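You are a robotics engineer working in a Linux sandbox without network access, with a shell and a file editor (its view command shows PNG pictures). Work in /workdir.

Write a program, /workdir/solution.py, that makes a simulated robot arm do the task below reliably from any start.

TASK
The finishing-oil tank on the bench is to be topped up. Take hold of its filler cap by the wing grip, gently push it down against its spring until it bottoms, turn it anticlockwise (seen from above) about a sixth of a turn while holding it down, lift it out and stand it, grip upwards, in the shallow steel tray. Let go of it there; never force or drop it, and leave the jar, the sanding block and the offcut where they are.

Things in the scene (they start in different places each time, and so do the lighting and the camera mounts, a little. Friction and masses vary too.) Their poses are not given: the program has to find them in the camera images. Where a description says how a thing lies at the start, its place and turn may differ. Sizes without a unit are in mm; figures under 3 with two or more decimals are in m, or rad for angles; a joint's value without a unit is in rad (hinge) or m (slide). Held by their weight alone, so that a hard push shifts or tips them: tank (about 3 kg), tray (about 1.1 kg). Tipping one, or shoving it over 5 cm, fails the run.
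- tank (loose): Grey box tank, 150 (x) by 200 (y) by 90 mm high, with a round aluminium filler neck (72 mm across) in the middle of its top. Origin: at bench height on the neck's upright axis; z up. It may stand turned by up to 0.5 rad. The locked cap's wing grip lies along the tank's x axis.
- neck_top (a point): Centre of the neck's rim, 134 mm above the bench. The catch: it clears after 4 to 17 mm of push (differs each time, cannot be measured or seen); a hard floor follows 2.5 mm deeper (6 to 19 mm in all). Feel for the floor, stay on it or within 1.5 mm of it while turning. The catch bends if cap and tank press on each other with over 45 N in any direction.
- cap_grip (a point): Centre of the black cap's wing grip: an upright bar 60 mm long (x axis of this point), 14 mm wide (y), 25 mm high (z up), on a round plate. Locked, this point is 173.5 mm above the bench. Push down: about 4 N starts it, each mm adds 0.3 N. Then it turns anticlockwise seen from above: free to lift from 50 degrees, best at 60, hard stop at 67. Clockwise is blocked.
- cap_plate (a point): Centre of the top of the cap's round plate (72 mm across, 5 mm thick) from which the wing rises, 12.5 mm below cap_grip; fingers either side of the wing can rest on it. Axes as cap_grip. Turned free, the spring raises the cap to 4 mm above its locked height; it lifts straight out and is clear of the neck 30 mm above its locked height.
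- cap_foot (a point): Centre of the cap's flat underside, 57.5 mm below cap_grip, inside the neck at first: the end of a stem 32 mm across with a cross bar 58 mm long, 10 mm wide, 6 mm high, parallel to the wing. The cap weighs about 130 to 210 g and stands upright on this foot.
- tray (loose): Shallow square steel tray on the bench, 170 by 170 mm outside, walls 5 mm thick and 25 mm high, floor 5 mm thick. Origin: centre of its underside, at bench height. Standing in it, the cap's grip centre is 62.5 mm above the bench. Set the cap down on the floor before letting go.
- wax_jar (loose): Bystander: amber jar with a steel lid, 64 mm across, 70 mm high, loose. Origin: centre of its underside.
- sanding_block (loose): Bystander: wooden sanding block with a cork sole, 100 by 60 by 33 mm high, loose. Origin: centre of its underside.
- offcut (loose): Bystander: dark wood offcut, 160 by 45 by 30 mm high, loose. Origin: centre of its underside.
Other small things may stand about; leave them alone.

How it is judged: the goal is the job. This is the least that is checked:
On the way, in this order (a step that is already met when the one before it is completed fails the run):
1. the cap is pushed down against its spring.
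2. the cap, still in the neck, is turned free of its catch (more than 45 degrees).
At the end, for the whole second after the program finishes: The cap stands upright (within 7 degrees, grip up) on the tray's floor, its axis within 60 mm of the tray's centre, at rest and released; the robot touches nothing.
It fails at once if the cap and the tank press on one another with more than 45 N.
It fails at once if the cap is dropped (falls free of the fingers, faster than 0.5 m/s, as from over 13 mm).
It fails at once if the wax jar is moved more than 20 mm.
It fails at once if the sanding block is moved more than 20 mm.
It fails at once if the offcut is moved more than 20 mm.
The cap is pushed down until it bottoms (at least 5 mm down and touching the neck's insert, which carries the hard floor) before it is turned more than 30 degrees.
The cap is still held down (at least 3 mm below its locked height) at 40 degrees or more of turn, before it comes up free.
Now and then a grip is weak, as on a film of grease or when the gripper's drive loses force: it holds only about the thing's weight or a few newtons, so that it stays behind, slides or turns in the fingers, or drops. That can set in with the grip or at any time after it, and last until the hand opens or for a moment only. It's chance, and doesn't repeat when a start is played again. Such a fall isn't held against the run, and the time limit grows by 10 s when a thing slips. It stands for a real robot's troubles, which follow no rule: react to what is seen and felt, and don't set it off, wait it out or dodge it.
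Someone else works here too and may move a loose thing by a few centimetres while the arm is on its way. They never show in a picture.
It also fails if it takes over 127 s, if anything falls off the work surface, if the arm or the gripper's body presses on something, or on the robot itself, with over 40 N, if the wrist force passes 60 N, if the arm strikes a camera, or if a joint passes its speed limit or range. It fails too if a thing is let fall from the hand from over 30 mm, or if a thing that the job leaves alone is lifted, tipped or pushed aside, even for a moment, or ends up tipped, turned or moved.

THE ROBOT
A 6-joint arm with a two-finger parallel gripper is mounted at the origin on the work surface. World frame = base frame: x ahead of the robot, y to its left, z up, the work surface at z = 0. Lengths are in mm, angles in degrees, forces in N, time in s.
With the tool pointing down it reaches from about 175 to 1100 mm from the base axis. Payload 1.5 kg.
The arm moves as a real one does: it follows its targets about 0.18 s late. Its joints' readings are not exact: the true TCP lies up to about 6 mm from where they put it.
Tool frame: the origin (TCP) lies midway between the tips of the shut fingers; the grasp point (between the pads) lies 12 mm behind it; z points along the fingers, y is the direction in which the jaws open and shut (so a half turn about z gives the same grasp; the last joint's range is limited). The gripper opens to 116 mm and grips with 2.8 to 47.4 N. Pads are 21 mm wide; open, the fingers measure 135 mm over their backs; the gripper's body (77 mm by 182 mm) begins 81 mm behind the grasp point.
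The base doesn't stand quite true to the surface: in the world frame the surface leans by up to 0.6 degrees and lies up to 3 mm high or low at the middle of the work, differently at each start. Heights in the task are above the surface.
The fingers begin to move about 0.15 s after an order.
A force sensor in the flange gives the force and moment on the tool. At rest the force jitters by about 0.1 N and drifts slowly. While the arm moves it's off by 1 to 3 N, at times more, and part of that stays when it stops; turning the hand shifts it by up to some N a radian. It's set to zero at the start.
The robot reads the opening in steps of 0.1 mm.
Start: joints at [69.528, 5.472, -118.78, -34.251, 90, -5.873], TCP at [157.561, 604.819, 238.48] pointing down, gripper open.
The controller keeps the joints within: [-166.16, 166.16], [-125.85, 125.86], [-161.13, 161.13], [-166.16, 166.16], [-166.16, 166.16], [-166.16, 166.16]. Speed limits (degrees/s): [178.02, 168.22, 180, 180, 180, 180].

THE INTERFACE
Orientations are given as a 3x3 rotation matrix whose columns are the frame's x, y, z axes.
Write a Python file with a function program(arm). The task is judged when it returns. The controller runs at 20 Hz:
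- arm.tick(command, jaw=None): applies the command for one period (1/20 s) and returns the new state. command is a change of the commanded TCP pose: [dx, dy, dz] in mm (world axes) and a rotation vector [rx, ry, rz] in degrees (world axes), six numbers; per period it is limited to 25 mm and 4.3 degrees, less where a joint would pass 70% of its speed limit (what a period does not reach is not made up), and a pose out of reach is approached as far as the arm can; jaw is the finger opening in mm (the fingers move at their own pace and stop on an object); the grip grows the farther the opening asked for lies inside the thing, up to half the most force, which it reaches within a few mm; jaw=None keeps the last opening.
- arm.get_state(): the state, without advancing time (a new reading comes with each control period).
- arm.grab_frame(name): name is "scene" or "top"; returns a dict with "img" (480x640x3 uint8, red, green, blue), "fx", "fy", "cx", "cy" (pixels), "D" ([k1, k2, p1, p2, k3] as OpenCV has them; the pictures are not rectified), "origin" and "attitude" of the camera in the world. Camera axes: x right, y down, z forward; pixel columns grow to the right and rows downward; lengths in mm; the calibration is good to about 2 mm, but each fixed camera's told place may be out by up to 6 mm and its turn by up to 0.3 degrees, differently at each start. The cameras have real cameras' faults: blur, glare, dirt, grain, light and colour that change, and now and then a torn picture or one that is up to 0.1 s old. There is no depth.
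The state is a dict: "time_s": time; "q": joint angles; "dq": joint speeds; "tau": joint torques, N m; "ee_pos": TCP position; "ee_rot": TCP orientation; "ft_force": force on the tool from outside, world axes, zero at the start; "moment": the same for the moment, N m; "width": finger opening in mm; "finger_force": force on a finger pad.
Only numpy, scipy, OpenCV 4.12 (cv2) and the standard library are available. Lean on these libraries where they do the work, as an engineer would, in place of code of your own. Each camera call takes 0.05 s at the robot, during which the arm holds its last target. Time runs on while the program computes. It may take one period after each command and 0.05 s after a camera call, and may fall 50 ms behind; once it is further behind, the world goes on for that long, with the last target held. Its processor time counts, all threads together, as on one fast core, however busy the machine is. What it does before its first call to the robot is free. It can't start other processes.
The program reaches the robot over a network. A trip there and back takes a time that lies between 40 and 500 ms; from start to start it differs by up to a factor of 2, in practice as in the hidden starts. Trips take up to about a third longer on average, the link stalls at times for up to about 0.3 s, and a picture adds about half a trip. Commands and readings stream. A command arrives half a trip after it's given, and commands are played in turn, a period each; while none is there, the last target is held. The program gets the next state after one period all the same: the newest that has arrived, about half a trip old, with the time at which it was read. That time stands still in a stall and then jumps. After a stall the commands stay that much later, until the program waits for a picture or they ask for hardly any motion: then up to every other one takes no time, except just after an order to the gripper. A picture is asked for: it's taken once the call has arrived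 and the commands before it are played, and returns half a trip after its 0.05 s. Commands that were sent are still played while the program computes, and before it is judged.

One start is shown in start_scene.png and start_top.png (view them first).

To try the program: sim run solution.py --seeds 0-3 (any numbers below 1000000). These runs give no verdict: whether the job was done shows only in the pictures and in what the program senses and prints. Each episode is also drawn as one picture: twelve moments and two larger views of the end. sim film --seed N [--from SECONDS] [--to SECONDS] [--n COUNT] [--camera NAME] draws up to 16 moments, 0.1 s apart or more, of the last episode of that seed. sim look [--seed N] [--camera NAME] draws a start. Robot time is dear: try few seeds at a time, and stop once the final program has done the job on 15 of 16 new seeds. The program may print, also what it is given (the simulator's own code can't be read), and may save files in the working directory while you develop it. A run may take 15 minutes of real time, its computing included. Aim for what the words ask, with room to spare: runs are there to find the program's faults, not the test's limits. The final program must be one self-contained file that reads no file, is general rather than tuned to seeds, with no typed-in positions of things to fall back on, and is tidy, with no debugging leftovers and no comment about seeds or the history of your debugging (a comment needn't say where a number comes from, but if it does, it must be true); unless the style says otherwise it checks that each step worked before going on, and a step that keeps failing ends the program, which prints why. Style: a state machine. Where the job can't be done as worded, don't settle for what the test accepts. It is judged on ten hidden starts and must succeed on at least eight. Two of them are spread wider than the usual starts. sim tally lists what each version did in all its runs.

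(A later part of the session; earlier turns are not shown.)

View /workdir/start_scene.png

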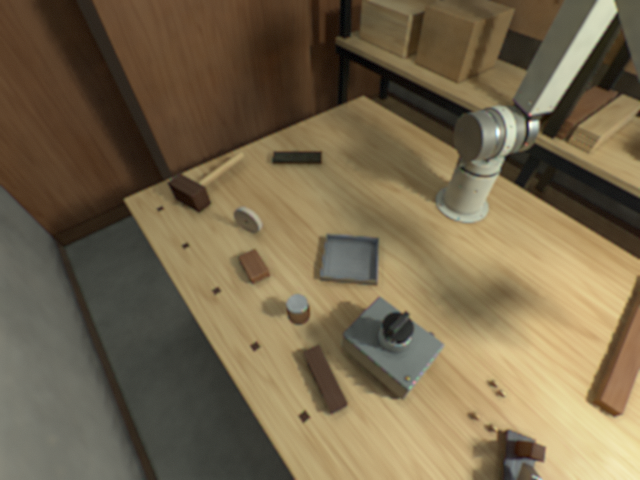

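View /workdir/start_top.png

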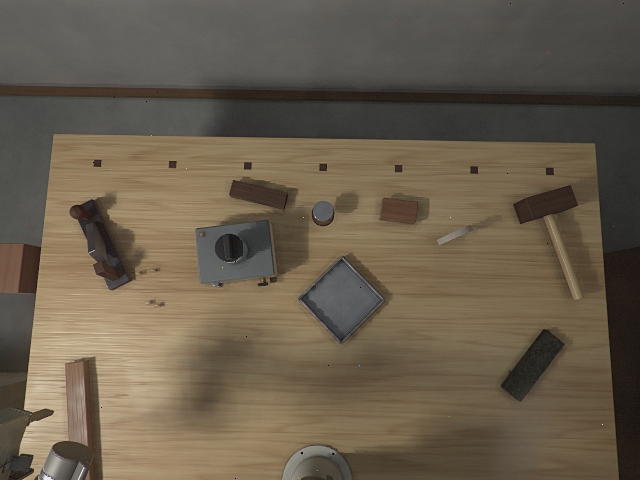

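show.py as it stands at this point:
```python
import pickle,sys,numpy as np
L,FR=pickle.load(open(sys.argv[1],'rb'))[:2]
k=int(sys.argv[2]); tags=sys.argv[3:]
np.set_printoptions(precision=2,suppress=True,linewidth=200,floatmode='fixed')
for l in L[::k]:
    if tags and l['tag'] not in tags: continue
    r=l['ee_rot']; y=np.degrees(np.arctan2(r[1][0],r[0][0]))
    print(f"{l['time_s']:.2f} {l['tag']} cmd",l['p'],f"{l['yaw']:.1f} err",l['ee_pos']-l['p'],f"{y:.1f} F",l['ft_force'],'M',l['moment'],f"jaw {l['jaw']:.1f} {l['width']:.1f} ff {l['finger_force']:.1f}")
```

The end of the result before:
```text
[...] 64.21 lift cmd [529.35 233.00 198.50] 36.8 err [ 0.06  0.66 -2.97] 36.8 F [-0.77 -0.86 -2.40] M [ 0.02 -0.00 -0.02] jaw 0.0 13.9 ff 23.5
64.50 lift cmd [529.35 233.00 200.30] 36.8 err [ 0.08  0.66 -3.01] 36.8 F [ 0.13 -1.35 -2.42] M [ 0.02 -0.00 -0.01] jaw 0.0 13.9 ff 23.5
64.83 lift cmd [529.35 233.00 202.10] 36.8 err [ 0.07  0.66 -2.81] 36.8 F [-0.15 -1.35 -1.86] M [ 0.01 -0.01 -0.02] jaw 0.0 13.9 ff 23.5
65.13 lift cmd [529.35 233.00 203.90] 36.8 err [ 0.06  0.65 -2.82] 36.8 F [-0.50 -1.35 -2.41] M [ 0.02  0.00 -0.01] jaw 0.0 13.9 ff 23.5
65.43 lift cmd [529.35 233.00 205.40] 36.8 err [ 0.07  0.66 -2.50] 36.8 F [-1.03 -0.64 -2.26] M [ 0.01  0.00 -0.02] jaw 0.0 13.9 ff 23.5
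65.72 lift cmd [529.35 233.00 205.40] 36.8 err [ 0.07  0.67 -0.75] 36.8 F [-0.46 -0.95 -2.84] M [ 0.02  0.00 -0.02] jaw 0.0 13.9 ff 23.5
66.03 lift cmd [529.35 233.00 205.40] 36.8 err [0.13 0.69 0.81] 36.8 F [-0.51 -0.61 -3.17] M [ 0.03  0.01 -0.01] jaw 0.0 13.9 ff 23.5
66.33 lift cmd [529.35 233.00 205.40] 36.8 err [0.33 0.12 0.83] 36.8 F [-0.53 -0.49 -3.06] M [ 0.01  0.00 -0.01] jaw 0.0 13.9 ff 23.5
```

```bash
cd /workdir; python3 - <<'E'
import pickle,cv2,numpy as np
L,FR=pickle.load(open('exp.pkl','rb'))
a=[cv2.resize(f[2]['img'][200:400,320:520,::-1],None,fx=2.4,fy=2.4,interpolation=cv2.INTER_CUBIC) for f in FR]
b=[cv2.resize(f[1]['img'][150:350,110:310,::-1],None,fx=2.4,fy=2.4,interpolation=cv2.INTER_CUBIC) for f in FR]
cv2.imwrite('z.png',np.vstack([np.hstack(a),np.hstack(b)]))
E
python3 show.py exp.pkl 1 close | awk '($1>15.6&&$1<17.1)||($1>26.2&&$1<27)'
```

View /workdir/z.png

View /workdir/pics/film_19_2.png

```text
15.62 close cmd [531.75 235.71 172.00] 66.8 err [0.27 0.27 0.51] 66.8 F [ 0.29 -0.66 -0.07] M [ 0.01  0.00 -0.01] jaw 63.2 65.9 ff 0.0
15.66 close cmd [531.75 235.71 172.00] 66.8 err [0.28 0.28 0.52] 66.8 F [ 0.26 -0.94 -0.19] M [ 0.01 -0.00 -0.01] jaw 63.0 65.6 ff 0.0
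15.71 close cmd [531.75 235.71 172.00] 66.8 err [0.29 0.27 0.53] 66.8 F [ 0.49 -0.93 -0.23] M [ 0.01  0.01 -0.01] jaw 62.8 65.4 ff 0.0
15.76 close cmd [531.75 235.71 172.00] 66.8 err [0.27 0.28 0.51] 66.8 F [ 0.33 -0.76 -0.01] M [ 0.02  0.00 -0.01] jaw 62.5 65.2 ff 0.0
15.78 close cmd [531.75 235.71 172.00] 66.8 err [0.28 0.29 0.52] 66.8 F [ 0.42 -0.80 -0.04] M [ 0.02  0.01 -0.01] jaw 62.2 65.0 ff 0.0
15.83 close cmd [531.75 235.71 172.00] 66.8 err [0.27 0.28 0.51] 66.8 F [-0.03 -0.70  0.26] M [ 0.06  0.13 -0.01] jaw 62.0 64.8 ff 0.3
15.89 close cmd [531.75 235.71 172.00] 66.8 err [0.04 0.22 0.30] 66.8 F [ 0.36 -0.44  0.31] M [ 0.04  0.03 -0.01] jaw 61.8 64.4 ff 0.1
15.94 close cmd [531.75 235.71 172.00] 66.8 err [-0.17  0.14  0.09] 66.8 F [ 0.42 -0.34  0.37] M [ 0.00  0.00 -0.01] jaw 61.5 64.2 ff 0.0
16.01 close cmd [531.75 235.71 172.00] 66.8 err [-0.32  0.11 -0.03] 66.8 F [ 0.06 -0.62  0.76] M [ 0.02  0.03 -0.01] jaw 61.2 64.0 ff 0.1
16.07 close cmd [531.75 235.71 172.00] 66.8 err [-0.34  0.12 -0.04] 66.8 F [-1.25  0.04  1.82] M [ 0.12  0.31 -0.01] jaw 61.0 63.6 ff 0.7
16.12 close cmd [531.70 235.73 172.00] 66.8 err [-0.30  0.11 -0.05] 66.8 F [-1.21 -0.15  2.02] M [ 0.13  0.31 -0.01] jaw 60.8 63.4 ff 0.7
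16.15 close cmd [531.65 235.75 172.00] 66.8 err [-0.25  0.09 -0.04] 66.8 F [-1.12 -0.03  1.70] M [ 0.12  0.30 -0.01] jaw 60.5 63.2 ff 0.7
16.18 close cmd [531.60 235.77 172.00] 66.8 err [-0.21  0.07 -0.05] 66.8 F [-1.33  0.13  1.73] M [ 0.12  0.30 -0.01] jaw 60.2 63.1 ff 0.7
16.23 close cmd [531.55 235.79 172.00] 66.8 err [-0.15  0.04 -0.04] 66.8 F [-1.37  0.00  1.92] M [ 0.12  0.30 -0.01] jaw 60.0 62.9 ff 0.7
16.25 close cmd [531.50 235.81 172.00] 66.8 err [-0.10  0.03 -0.04] 66.8 F [-1.14  0.04  1.63] M [ 0.12  0.30 -0.02] jaw 59.8 62.8 ff 0.7
16.29 close cmd [531.45 235.83 172.00] 66.8 err [-0.04  0.01 -0.03] 66.8 F [-1.09 -0.05  1.60] M [ 0.12  0.32 -0.02] jaw 59.5 62.5 ff 0.7
16.34 close cmd [531.41 235.85 172.00] 66.8 err [-0.01 -0.02 -0.04] 66.8 F [-1.24 -0.32  1.70] M [ 0.12  0.30 -0.02] jaw 59.2 62.3 ff 0.7
16.44 close cmd [531.36 235.87 172.00] 66.8 err [ 0.05 -0.04 -0.04] 66.8 F [-1.10 -0.06  1.46] M [ 0.11  0.31 -0.02] jaw 59.0 61.8 ff 0.7
16.45 close cmd [531.32 235.89 172.00] 66.8 err [ 0.09 -0.05 -0.04] 66.8 F [-1.13 -0.06  1.64] M [ 0.12  0.30 -0.02] jaw 58.8 61.7 ff 0.7
16.50 close cmd [531.27 235.91 172.00] 66.8 err [ 0.15 -0.07 -0.03] 66.8 F [-0.81 -0.12  1.57] M [ 0.12  0.30 -0.01] jaw 58.5 61.4 ff 0.7
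16.62 close cmd [531.23 235.92 172.00] 66.8 err [ 0.17 -0.10 -0.04] 66.8 F [-1.44  0.07  1.46] M [ 0.11  0.32 -0.02] jaw 58.2 61.0 ff 0.7
16.67 close cmd [531.18 235.95 172.00] 66.8 err [ 0.23 -0.12 -0.04] 66.8 F [-1.04 -0.02  1.40] M [ 0.12  0.31 -0.01] jaw 58.0 60.6 ff 0.7
16.72 close cmd [531.14 235.97 172.00] 66.8 err [ 0.26 -0.13 -0.05] 66.8 F [-0.94 -0.01  1.67] M [ 0.12  0.31 -0.02] jaw 57.8 60.4 ff 0.7
16.77 close cmd [531.09 235.98 172.00] 66.8 err [ 0.30 -0.15 -0.05] 66.8 F [-0.92  0.00  1.55] M [ 0.11  0.30 -0.02] jaw 57.5 60.1 ff 0.7
16.79 close cmd [531.05 236.00 172.00] 66.8 err [ 0.36 -0.17 -0.04] 66.8 F [-0.79 -0.31  1.71] M [ 0.10  0.28 -0.02] jaw 57.2 60.0 ff 1.8
16.79 close cmd [531.02 236.02 172.00] 66.8 err [ 0.39 -0.18 -0.04] 66.8 F [-0.79 -0.31  1.71] M [ 0.10  0.28 -0.02] jaw 57.0 60.0 ff 1.8
16.79 close cmd [530.99 236.03 172.00] 66.8 err [ 0.43 -0.20 -0.04] 66.8 F [-0.79 -0.31  1.71] M [ 0.10  0.28 -0.02] jaw 56.8 60.0 ff 1.8
16.89 close cmd [530.95 236.05 172.00] 66.8 err [ 0.46 -0.22 -0.04] 66.8 F [-1.10 -0.32  1.68] M [ 0.13  0.31 -0.01] jaw 56.5 59.8 ff 16.9
17.02 close cmd [530.91 236.06 172.00] 66.8 err [ 0.50 -0.23 -0.04] 66.8 F [-0.93 -0.10  1.93] M [ 0.12  0.30 -0.01] jaw 56.2 59.6 ff 23.7
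17.06 close cmd [530.87 236.08 172.00] 66.8 err [ 0.55 -0.26 -0.02] 66.8 F [-0.92 -0.28  1.83] M [ 0.12  0.30 -0.02] jaw 56.0 59.6 ff 23.7
26.22 close cmd [530.70 236.15 172.00] -23.2 err [0.09 0.46 0.41] -23.2 F [-2.02 -0.93  0.88] M [-0.02 -0.01 -0.02] jaw 29.5 32.2 ff 0.0
26.25 close cmd [530.70 236.15 172.00] -23.2 err [0.08 0.44 0.41] -23.2 F [-1.94 -0.95  0.96] M [-0.03 -0.01 -0.02] jaw 29.2 32.0 ff 0.0
26.30 close cmd [530.70 236.15 172.00] -23.2 err [0.09 0.46 0.41] -23.2 F [-1.89 -0.90  1.12] M [-0.02 -0.02 -0.01] jaw 29.0 31.8 ff 0.0
26.34 close cmd [530.70 236.15 172.00] -23.2 err [0.09 0.45 0.41] -23.2 F [-1.88 -1.13  0.72] M [-0.02 -0.01 -0.03] jaw 28.8 31.6 ff 0.0
26.37 close cmd [530.70 236.15 172.00] -23.2 err [0.09 0.45 0.41] -23.2 F [-1.95 -0.99  0.68] M [-0.02 -0.02 -0.02] jaw 28.5 31.4 ff 0.0
26.37 close cmd [530.70 236.15 172.00] -23.2 err [0.09 0.45 0.41] -23.2 F [-1.95 -0.99  0.68] M [-0.02 -0.02 -0.02] jaw 28.2 31.4 ff 0.0
26.37 close cmd [530.70 236.15 172.00] -23.2 err [0.09 0.45 0.41] -23.2 F [-1.95 -0.99  0.68] M [-0.02 -0.02 -0.02] jaw 28.0 31.4 ff 0.0
26.52 close cmd [530.70 236.15 172.00] -23.2 err [0.09 0.44 0.41] -23.2 F [-2.06 -1.30  0.87] M [-0.09  0.03 -0.02] jaw 27.8 30.7 ff 0.2
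26.59 close cmd [530.70 236.14 172.00] -23.2 err [0.10 0.46 0.42] -23.2 F [-2.19 -1.66  1.42] M [-0.16  0.06 -0.03] jaw 27.5 30.4 ff 0.3
26.66 close cmd [530.68 236.11 172.00] -23.2 err [0.12 0.48 0.41] -23.2 F [-2.32 -1.85  1.49] M [-0.18  0.06 -0.02] jaw 27.2 30.0 ff 0.4
26.71 close cmd [530.67 236.07 172.00] -23.2 err [0.14 0.50 0.41] -23.2 F [-2.34 -1.81  1.46] M [-0.20  0.05 -0.02] jaw 27.0 29.8 ff 0.4
26.76 close cmd [530.66 236.04 172.00] -23.2 err [0.16 0.54 0.43] -23.2 F [-2.08 -1.93  1.65] M [-0.21  0.04 -0.03] jaw 26.8 29.5 ff 0.4
26.81 close cmd [530.64 236.01 172.00] -23.2 err [0.18 0.58 0.44] -23.2 F [-2.65 -2.09  1.95] M [-0.21  0.06 -0.02] jaw 26.5 29.3 ff 0.5
26.87 close cmd [530.62 235.96 172.00] -23.2 err [0.19 0.61 0.42] -23.2 F [-2.25 -2.15  1.69] M [-0.22  0.04 -0.03] jaw 26.2 29.2 ff 0.5
26.92 close cmd [530.60 235.92 172.00] -23.2 err [0.20 0.66 0.42] -23.2 F [-2.47 -2.15  1.80] M [-0.22  0.05 -0.02] jaw 26.0 28.9 ff 0.5
26.97 close cmd [530.59 235.88 172.00] -23.2 err [0.22 0.69 0.43] -23.2 F [-2.34 -2.16  1.74] M [-0.23  0.04 -0.02] jaw 25.8 28.7 ff 0.5
```

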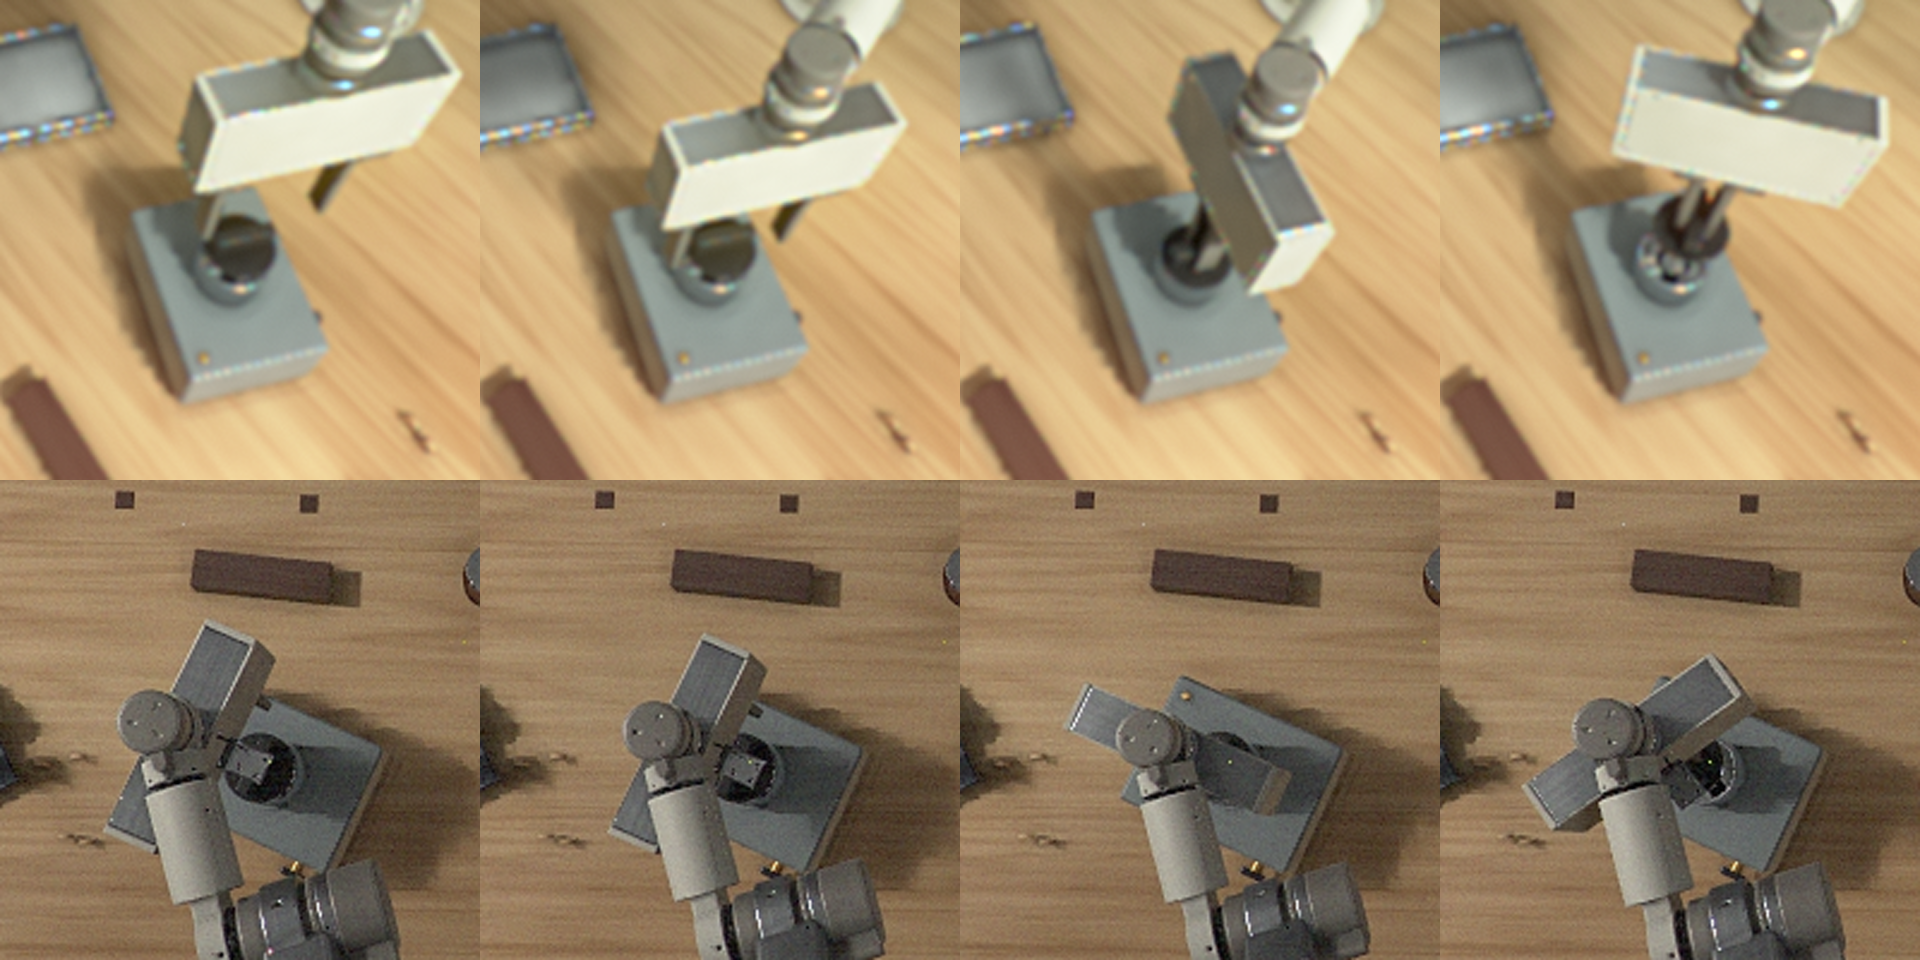

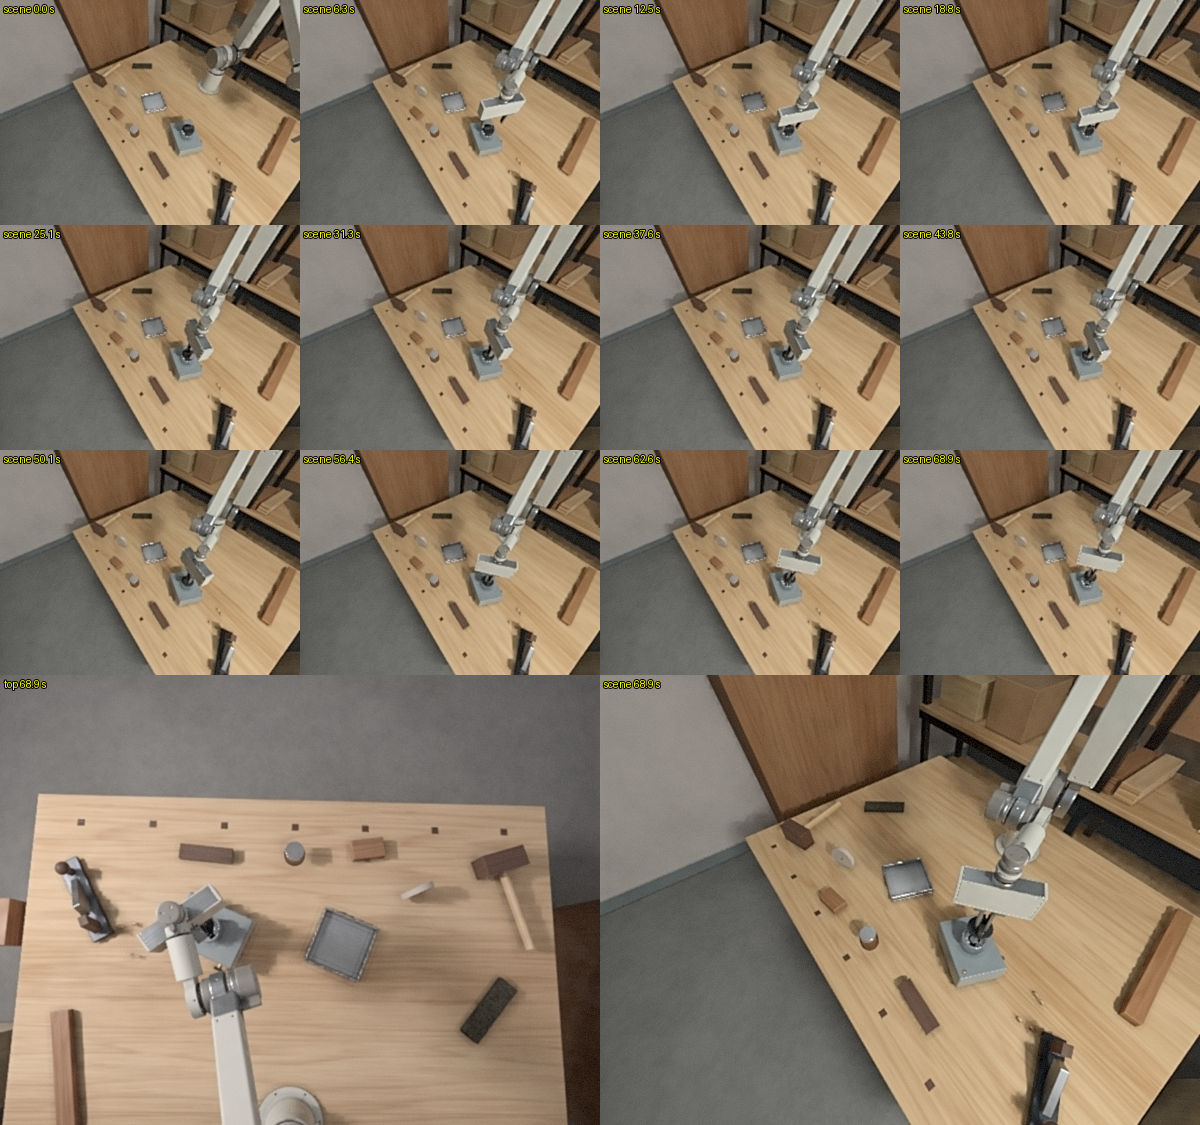

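```bash
cd /workdir; cat > body.py <<'E'


class Robot:
    """The arm, tool pointing down. `pos` and `yaw` are the commanded pose, `state` is the newest reading."""

    def __init__(self, arm):
        self.arm = arm
        self.state = arm.get_state()
        self.recent = deque([self.state], maxlen=40)
        self.fresh = True
        self.pos = self.tcp
        self.yaw = self.tcp_yaw

    @property
    def tcp(self):
        return np.array(self.state["ee_pos"], float)

    @property
    def tcp_yaw(self):
        rot = np.asarray(self.state["ee_rot"])
        return np.degrees(np.arctan2(rot[1, 0], rot[0, 0]))

    def mean(self, key, count=4):
        return np.mean([s[key] for s in list(self.recent)[-count:]], axis=0)

    def tick(self, step=(0, 0, 0), spin=0.0, jaw=None):
        state = self.arm.tick([*map(float, step), 0.0, 0.0, float(spin)], jaw)
        self.pos = self.pos + step
        self.yaw += spin
        self.fresh = state["time_s"] > self.state["time_s"]
        if self.fresh:
            self.recent.append(state)
        self.state = state

    def creep(self, velocity, spin=0.0):
        """One period at a velocity per second; stands still while the link stalls, so that it never moves blind."""
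        share = PERIOD if self.fresh else 0.0
        self.tick(np.asarray(velocity, float) * share, spin * share)

    def wait(self, seconds, jaw=None):
        for _ in range(round(seconds / PERIOD)):
            self.tick(jaw=jaw)
            jaw = None

    def wait_until(self, done, seconds):
        for _ in range(round(seconds / PERIOD)):
            if done():
                return True
            self.tick()
        return done()

    def settle(self):
        self.wait_until(lambda: np.linalg.norm(self.tcp - self.pos) < 2.0 and abs(self.tcp_yaw - self.yaw) < 0.5, 2.0)
        self.wait(0.2)

    def move(self, pos, yaw=None, speed=200.0, jaw=None, stop=None):
        """Smooth straight move at a mean speed. Returns False if `stop` ended it."""
        way = np.asarray(pos, float) - self.pos
        spin = 0.0 if yaw is None else yaw - self.yaw
        length = np.linalg.norm(way)
        seconds = max(length / speed, np.sqrt(length / 120.0), abs(spin) / 45.0, 0.3)
        for share in np.diff(1 - np.cos(np.linspace(0, np.pi, int(seconds / PERIOD) + 2))) / 2:
            self.tick(way * share, spin * share, jaw)
            jaw = None
            if stop is not None and stop():
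                return False
        return True

    def move_z(self, z, **options):
        return self.move([*self.pos[:2], z], **options)

    def open(self, width):
        self.tick(jaw=width)
        return self.wait_until(lambda: abs(self.state["width"] - width) < 1.5, 3.0)

    def wrist_yaw(self, yaw, xy):
        """Of the two equal grasps at `yaw`, the one that keeps the last joint nearest the middle of its range."""
        bearing = np.degrees(np.arctan2(xy[1], xy[0]))
        return bearing + (yaw - bearing + 90) % 180 - 90

    def tare(self):
        self.force_zero, self.moment_zero = self.mean("ft_force"), self.mean("moment")

    def upward(self, count=2):
        return self.mean("ft_force", count)[2] - self.force_zero[2]

    def sideways(self):
        """Level force at the fingers, from the moments, which are far less disturbed by motion than the forces."""
        moment = self.mean("moment", 2) - self.moment_zero
        return np.array([-moment[1], moment[0], 0.0]) / SENSOR_LEVER

    def twist(self):
        return self.mean("moment", 2)[2] - self.moment_zero[2]

    def give_way(self):
        """Level velocity that yields to sideways force."""
        force = self.sideways()
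        size = np.linalg.norm(force)
        return force / max(size, 1e-6) * np.clip(0.25 * (size - 0.6), 0.0, 1.5)

    def look(self):
        return [View(self.arm.grab_frame(name)) for name in CAMERAS]


class Tracked:
    """A box on the bench: its pose, and the bias with which each camera sees it."""

    def __init__(self, box, views, yaws, rate):
        self.box = box
        found = []
        for guess in box_candidates(views[0], box, yaws, 3):
            top, top_score = fit_box(views[:1], [np.zeros(3)], box, guess, 12, 4)
            scene, scene_score = fit_box(views[1:], [np.zeros(3)], box, top, 24, 0)
            found.append((rate(top, (top_score + scene_score) / 2), top, scene))
        self.score, top, scene = max(found, key=lambda f: f[0])
        self.pose = top + [0.4, 0.4, 0.0] * (scene - top)
        self.shifts = [top - self.pose, scene - self.pose]

    def update(self, views):
        """Fit the box again. Returns how far it has moved, or None if it isn't seen."""
        pose, score = fit_box(views, self.shifts, self.box, self.pose, 72, 20)
        print('   upd',(pose-self.pose).round(1),round(score,2))
        if score < MIN_OUTLINE:
            return None
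        change = pose - self.pose
        if np.hypot(*change[:2]) < 4 and abs(change[2]) < 2.5:
            return 0.0
        self.pose = pose
        return np.hypot(*change[:2]) + abs(change[2])


class GiveUp(Exception):
    pass


class Job:
    """The state machine: each state is a method that returns the next one."""

    def __init__(self, arm):
        self.robot = Robot(arm)
        self.failures = Counter()
        self.tank = self.tray = None
        self.axis = None
        self.locked_z = self.floor_z = None
        self.length_known = False

    def run(self):
        state = self.survey
        try:
            while state is not None:
                print(f"{self.robot.state['time_s']:5.1f} s  {state.__name__}")
                state = state()
        except GiveUp as reason:
            print("Giving up:", reason)

    def retry(self, reason, state):
        self.failures[reason] += 1
        if self.failures[reason] >= MAX_TRIES:
            raise GiveUp(reason)
        print("         ", reason)
        return state

    def survey(self):
        views = self.robot.look()
        self.tank = Tracked(TANK, views, np.arange(-48, 49, 6),
                            lambda pose, score: score if cap_darkness(views[0], pose[:2]) > 0.12 else 0.0)
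        self.tray = Tracked(TRAY, views, np.arange(-45, 45, 6),
                            lambda pose, score: score if np.hypot(*(pose - self.tank.pose)[:2]) > 130 else 0.0)
        print('   ',self.tank.pose.round(1),self.tank.score,self.tray.pose.round(1),self.tray.score)
        if min(self.tank.score, self.tray.score) < MIN_OUTLINE:
            return self.retry("can't see both the capped tank and the tray", self.survey)
        return self.approach

    def approach(self):
        r = self.robot
        if r.pos[2] < HOVER_Z - 1:
            r.move_z(HOVER_Z)
        self.axis, self.length_known = self.tank.pose[:2].copy(), False
        r.move([*self.axis, HOVER_Z], r.wrist_yaw(self.tank.pose[2] + 90, self.axis), jaw=WIDE)
        r.settle()
        moved = self.tank.update(r.look())
        if moved is None:
            return self.retry("can't see the tank under the hand", self.approach)
        if moved:
            return self.retry("the tank has been moved", self.approach)
        r.wait(0.2)
        r.tare()
        clear = r.move_z(PROBE_Z, speed=25.0, stop=lambda: r.upward() > 5)
        if clear:
            r.settle()
        if not clear or r.upward() > 4:
            return self.retry("the fingers landed on something", self.approach)
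        return self.centre_along

    def feel_offset(self, size, start):
        """Shut the jaws slowly until one finger meets the wing. Returns the wing's level offset, or None."""
        r = self.robot
        r.open(start)
        r.settle()
        r.tare()
        jaw, free = start, r.state["width"]
        while r.state["finger_force"] < 0.08:
            free = r.state["width"]
            if free < size - 4:
                return None
            jaw -= PROBE_SPEED * PERIOD * r.fresh
            r.tick(jaw=max(jaw, 0.0))
        gap = max((free + r.state["width"]) / 2 - size, 0.0)
        across = turn(r.yaw)[:, 1]
        push = 0.0
        r.tick(jaw=start)
        for _ in range(8):
            push += r.sideways() @ across
            r.tick()
        print('    touch',round(gap/2,1),round(push/8,2))
        if free > start - 2:
            return None
        return np.sign(push) * gap / 2 * across[:2]

    def centre_along(self):
        r = self.robot
        offset = self.feel_offset(WING_LENGTH, 94.0)
        if offset is not None:
            self.axis, self.length_known = r.tcp[:2] + offset, True
        r.open(WIDE)
        r.move([*self.axis, PROBE_Z], self.tank.pose[2])
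        return self.centre_across

    def centre_across(self):
        r = self.robot
        r.settle()
        offset = self.feel_offset(WING_WIDTH, 54.0)
        if offset is None:
            return self.retry("can't feel the wing", self.approach)
        across = turn(r.yaw)[:2, 1]
        self.axis = self.axis + across * ((r.tcp[:2] + offset - self.axis) @ across)
        if not self.length_known:
            r.open(WIDE)
            r.move([*self.axis, PROBE_Z], r.wrist_yaw(self.tank.pose[2] + 90, self.axis))
            return self.retry("can't feel the wing's ends", self.centre_along)
        r.move([*self.axis, PROBE_Z])
        return self.take_hold

    def take_hold(self):
        r = self.robot
        r.open(LOOSE)
        r.settle()
        r.tare()
        while r.upward() < 2.5:
            if r.tcp[2] < PLATE_Z - 14:
                return self.retry("can't feel the cap's plate", self.approach)
            r.creep([0, 0, -4.0])
        self.locked_z = r.tcp[2]
        r.move_z(self.locked_z - 1.0)
        if not self.grip():
            return self.retry("no firm grip on the wing", self.take_hold)
        return self.push

    def grip(self):
        r = self.robot
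        r.tick(jaw=0.0)
        r.wait_until(lambda: r.state["finger_force"] > FIRM, 2.0)
        r.wait(0.3)
        return self.firm()

    def firm(self):
        return self.holding() and self.robot.mean("finger_force", 3) > FIRM

    def holding(self):
        return abs(self.robot.state["width"] - WING_WIDTH) < 3.0

    def floor_load(self):
        """Upward force beyond what the spring gives at this depth."""
        return self.robot.upward() - (SPRING_START + SPRING_RATE * max(self.locked_z - self.robot.tcp[2], 0.0))

    def push(self):
        r = self.robot
        while self.floor_load() < 4.5:
            if self.locked_z - r.tcp[2] > 23:
                raise GiveUp("no floor")
            r.creep(r.give_way() + [0, 0, -1.2])
        self.floor_z = r.tcp[2]
        print('    depth',round(self.locked_z-self.floor_z,1))
        r.tick([0, 0, 0.5])
        for _ in range(30):
            r.creep(self.hold_down())
        return self.unlock

    def hold_down(self):
        return self.robot.give_way() + [0, 0, np.clip(0.06 * (self.floor_load() - 3.0), -0.3, 0.8)]

    def unlock(self):
        r = self.robot
        goal = self.tank.pose[2] + 60
        while r.yaw < goal:
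            r.creep(self.hold_down(), 15.0)
        for _ in range(16):
            r.creep(self.hold_down())
        return self.lift

    def lift(self):
        r = self.robot
        while r.pos[2] < self.locked_z + 25:
            if r.upward() < -10:
                raise GiveUp("caught")
            r.creep(r.give_way() + [0, 0, 5.0 if r.pos[2] < self.locked_z + 8 else 12.0])
        r.move_z(self.locked_z + 50)
        r.settle()
        if not self.holding():
            raise GiveUp("lost")
        self.tray.update(r.look())
        return self.carry

    def carry(self):
        r = self.robot
        r.move([*self.tray.pose[:2], r.pos[2]])
        r.move_z(self.locked_z - 111 + 40)
        r.settle()
        self.tray.update(r.look())
        r.move([*self.tray.pose[:2], self.locked_z - 111 + 10])
        r.settle()
        r.tare()
        while r.upward() < 3:
            r.creep([0, 0, -2.0])
            if r.tcp[2] < self.locked_z - 125:
                raise GiveUp("no tray")
        print('    set', round(r.tcp[2] - self.locked_z + 111, 1), r.state['width'])
        r.tick([0, 0, 0.8])
        r.wait(0.5)
        r.open(50)
        r.move_z(HOVER_Z)
        r.move([*(r.pos[:2]*0.55), 300])
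        r.settle()
        r.look()


def program(arm):
    Job(arm).run()
E
cat > head.py <<'E'
from collections import Counter, deque
PERIOD=0.05; CAMERAS=("top","scene"); SENSOR_LEVER=0.21; MIN_OUTLINE=0.2; MAX_TRIES=4
HOVER_Z=215.0; PROBE_Z=174.0; WIDE=106.0; LOOSE=22.0; PROBE_SPEED=10.0; WING_LENGTH=60.0; WING_WIDTH=14.0; FIRM=15.0
SPRING_START=4.0; SPRING_RATE=0.3
E
cat > tail.py <<'E'

import pickle, sys, os
class Spy:
    def __init__(s,arm): s.a=arm; s.L=[]; s.FR=[]; s.jaw=116; s.job=None
    def get_state(s): return s.a.get_state()
    def tag(s):
        f=sys._getframe(2); n=''
        while f and f.f_code.co_name!='run': n=f.f_code.co_name; f=f.f_back
        return n
    def tick(s,c,jaw=None):
        st=s.a.tick(c,jaw)
        if jaw is not None: s.jaw=jaw
        r=s.job.robot
        s.L.append(dict(st,p=r.pos+np.array(c[:3]),yaw=r.yaw+c[5],jaw=s.jaw,tag=s.tag())); return st
    def grab_frame(s,n):
        f=s.a.grab_frame(n); s.FR.append((s.tag(),n,f,s.a.get_state(),s.job.locked_z)); return f
def program(arm):
    s=Spy(arm); s.job=Job(s); name='logs/%d.pkl'%len(os.listdir('logs')); open(name,'wb').close(); print(name)
    try: s.job.run()
    finally: pickle.dump((s.L,s.FR),open(name,'wb'))
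E
mkdir -p logs; cat head.py vis.py body.py tail.py > dev.py; sim run dev.py --seeds 0-2
```

```text
seed 0: ran (71.81 s, 0.92 s of it while the program computed)
  peaks (forces smoothed over 0.04 s; joint_speed as a share of its limit): {'wrist_N': 20.49, 'joint_speed': 0.38}
  printed:
    logs/1.pkl
      0.0 s  survey
        [496.6  58.6 -27.8] 0.5763739198446274 [ 546.1 -176.2    8.2] 0.6819866001605988
      0.0 s  approach
       upd [ 0.1 -0.3 -0.3] 0.5
      8.9 s  centre_along
        touch 1.4 1.86
     16.6 s  centre_across
        touch 3.9 -1.1
     23.1 s  take_hold
     29.9 s  push
        depth 6.0
     40.7 s  unlock
     45.7 s  lift
       upd [-0.   0.2 -0. ] 0.67
     51.7 s  carry
       upd [-0.2 -0.1  0.4] 0.55
        set -0.3 13.92
seed 1: ran (87.05 s, 1.16 s of it while the program computed)
  peaks (forces smoothed over 0.04 s; joint_speed as a share of its limit): {'wrist_N': 21.38, 'joint_speed': 0.38}
  printed:
    logs/1.pkl
      0.0 s  survey
        [ 600.1 -168.9   26.1] 0.5592034310102463 [537.2 285.6   4.8] 0.7087436318397522
      0.0 s  approach
       upd [ 1.2 -6.3 -1.2] 0.41
              the tank has been moved
      6.7 s  approach
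       upd [ 1.5 -2.6  0.7] 0.39
     12.8 s  centre_along
        touch 0.1 -1.02
     20.9 s  centre_across
        touch 0.9 -1.0
     28.1 s  take_hold
     35.4 s  push
        depth 16.2
     52.4 s  unlock
     57.4 s  lift
       upd [0. 0. 0.] 0.71
     65.1 s  carry
       upd [ 0.7  0.8 -0.1] 0.51
        set 0.8 13.92
seed 2: ran (79.93 s, 0.99 s of it while the program computed)
  peaks (forces smoothed over 0.04 s; joint_speed as a share of its limit): {'wrist_N': 19.31, 'joint_speed': 0.39}; upsets: ['tray was moved 19 mm at 61.7 s']
  printed:
    logs/0.pkl
      0.0 s  survey
        [531.7 235.7 -23.2] 0.6324679553508759 [ 500.  -139.8  -21.6] 0.7647433578968048
      0.0 s  approach
       upd [ 0.1 -0.2 -0.1] 0.41
      8.4 s  centre_along
        touch 2.3 1.55
     16.2 s  centre_across
        touch 9.1 -0.94
     21.8 s  take_hold
     28.9 s  push
        depth 14.6
     45.3 s  unlock
     50.2 s  lift
       upd [ 0.2  0.4 -0.2] 0.77
     57.9 s  carry
       upd [16.1 -8.7 -0.1] 0.64
        set -1.9 13.92
seed 0 drawn, picture: /workdir/pics/film_22_0.png
seed 1 drawn, picture: /workdir/pics/film_22_1.png
seed 2 drawn, picture: /workdir/pics/film_22_2.png
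3 run
```

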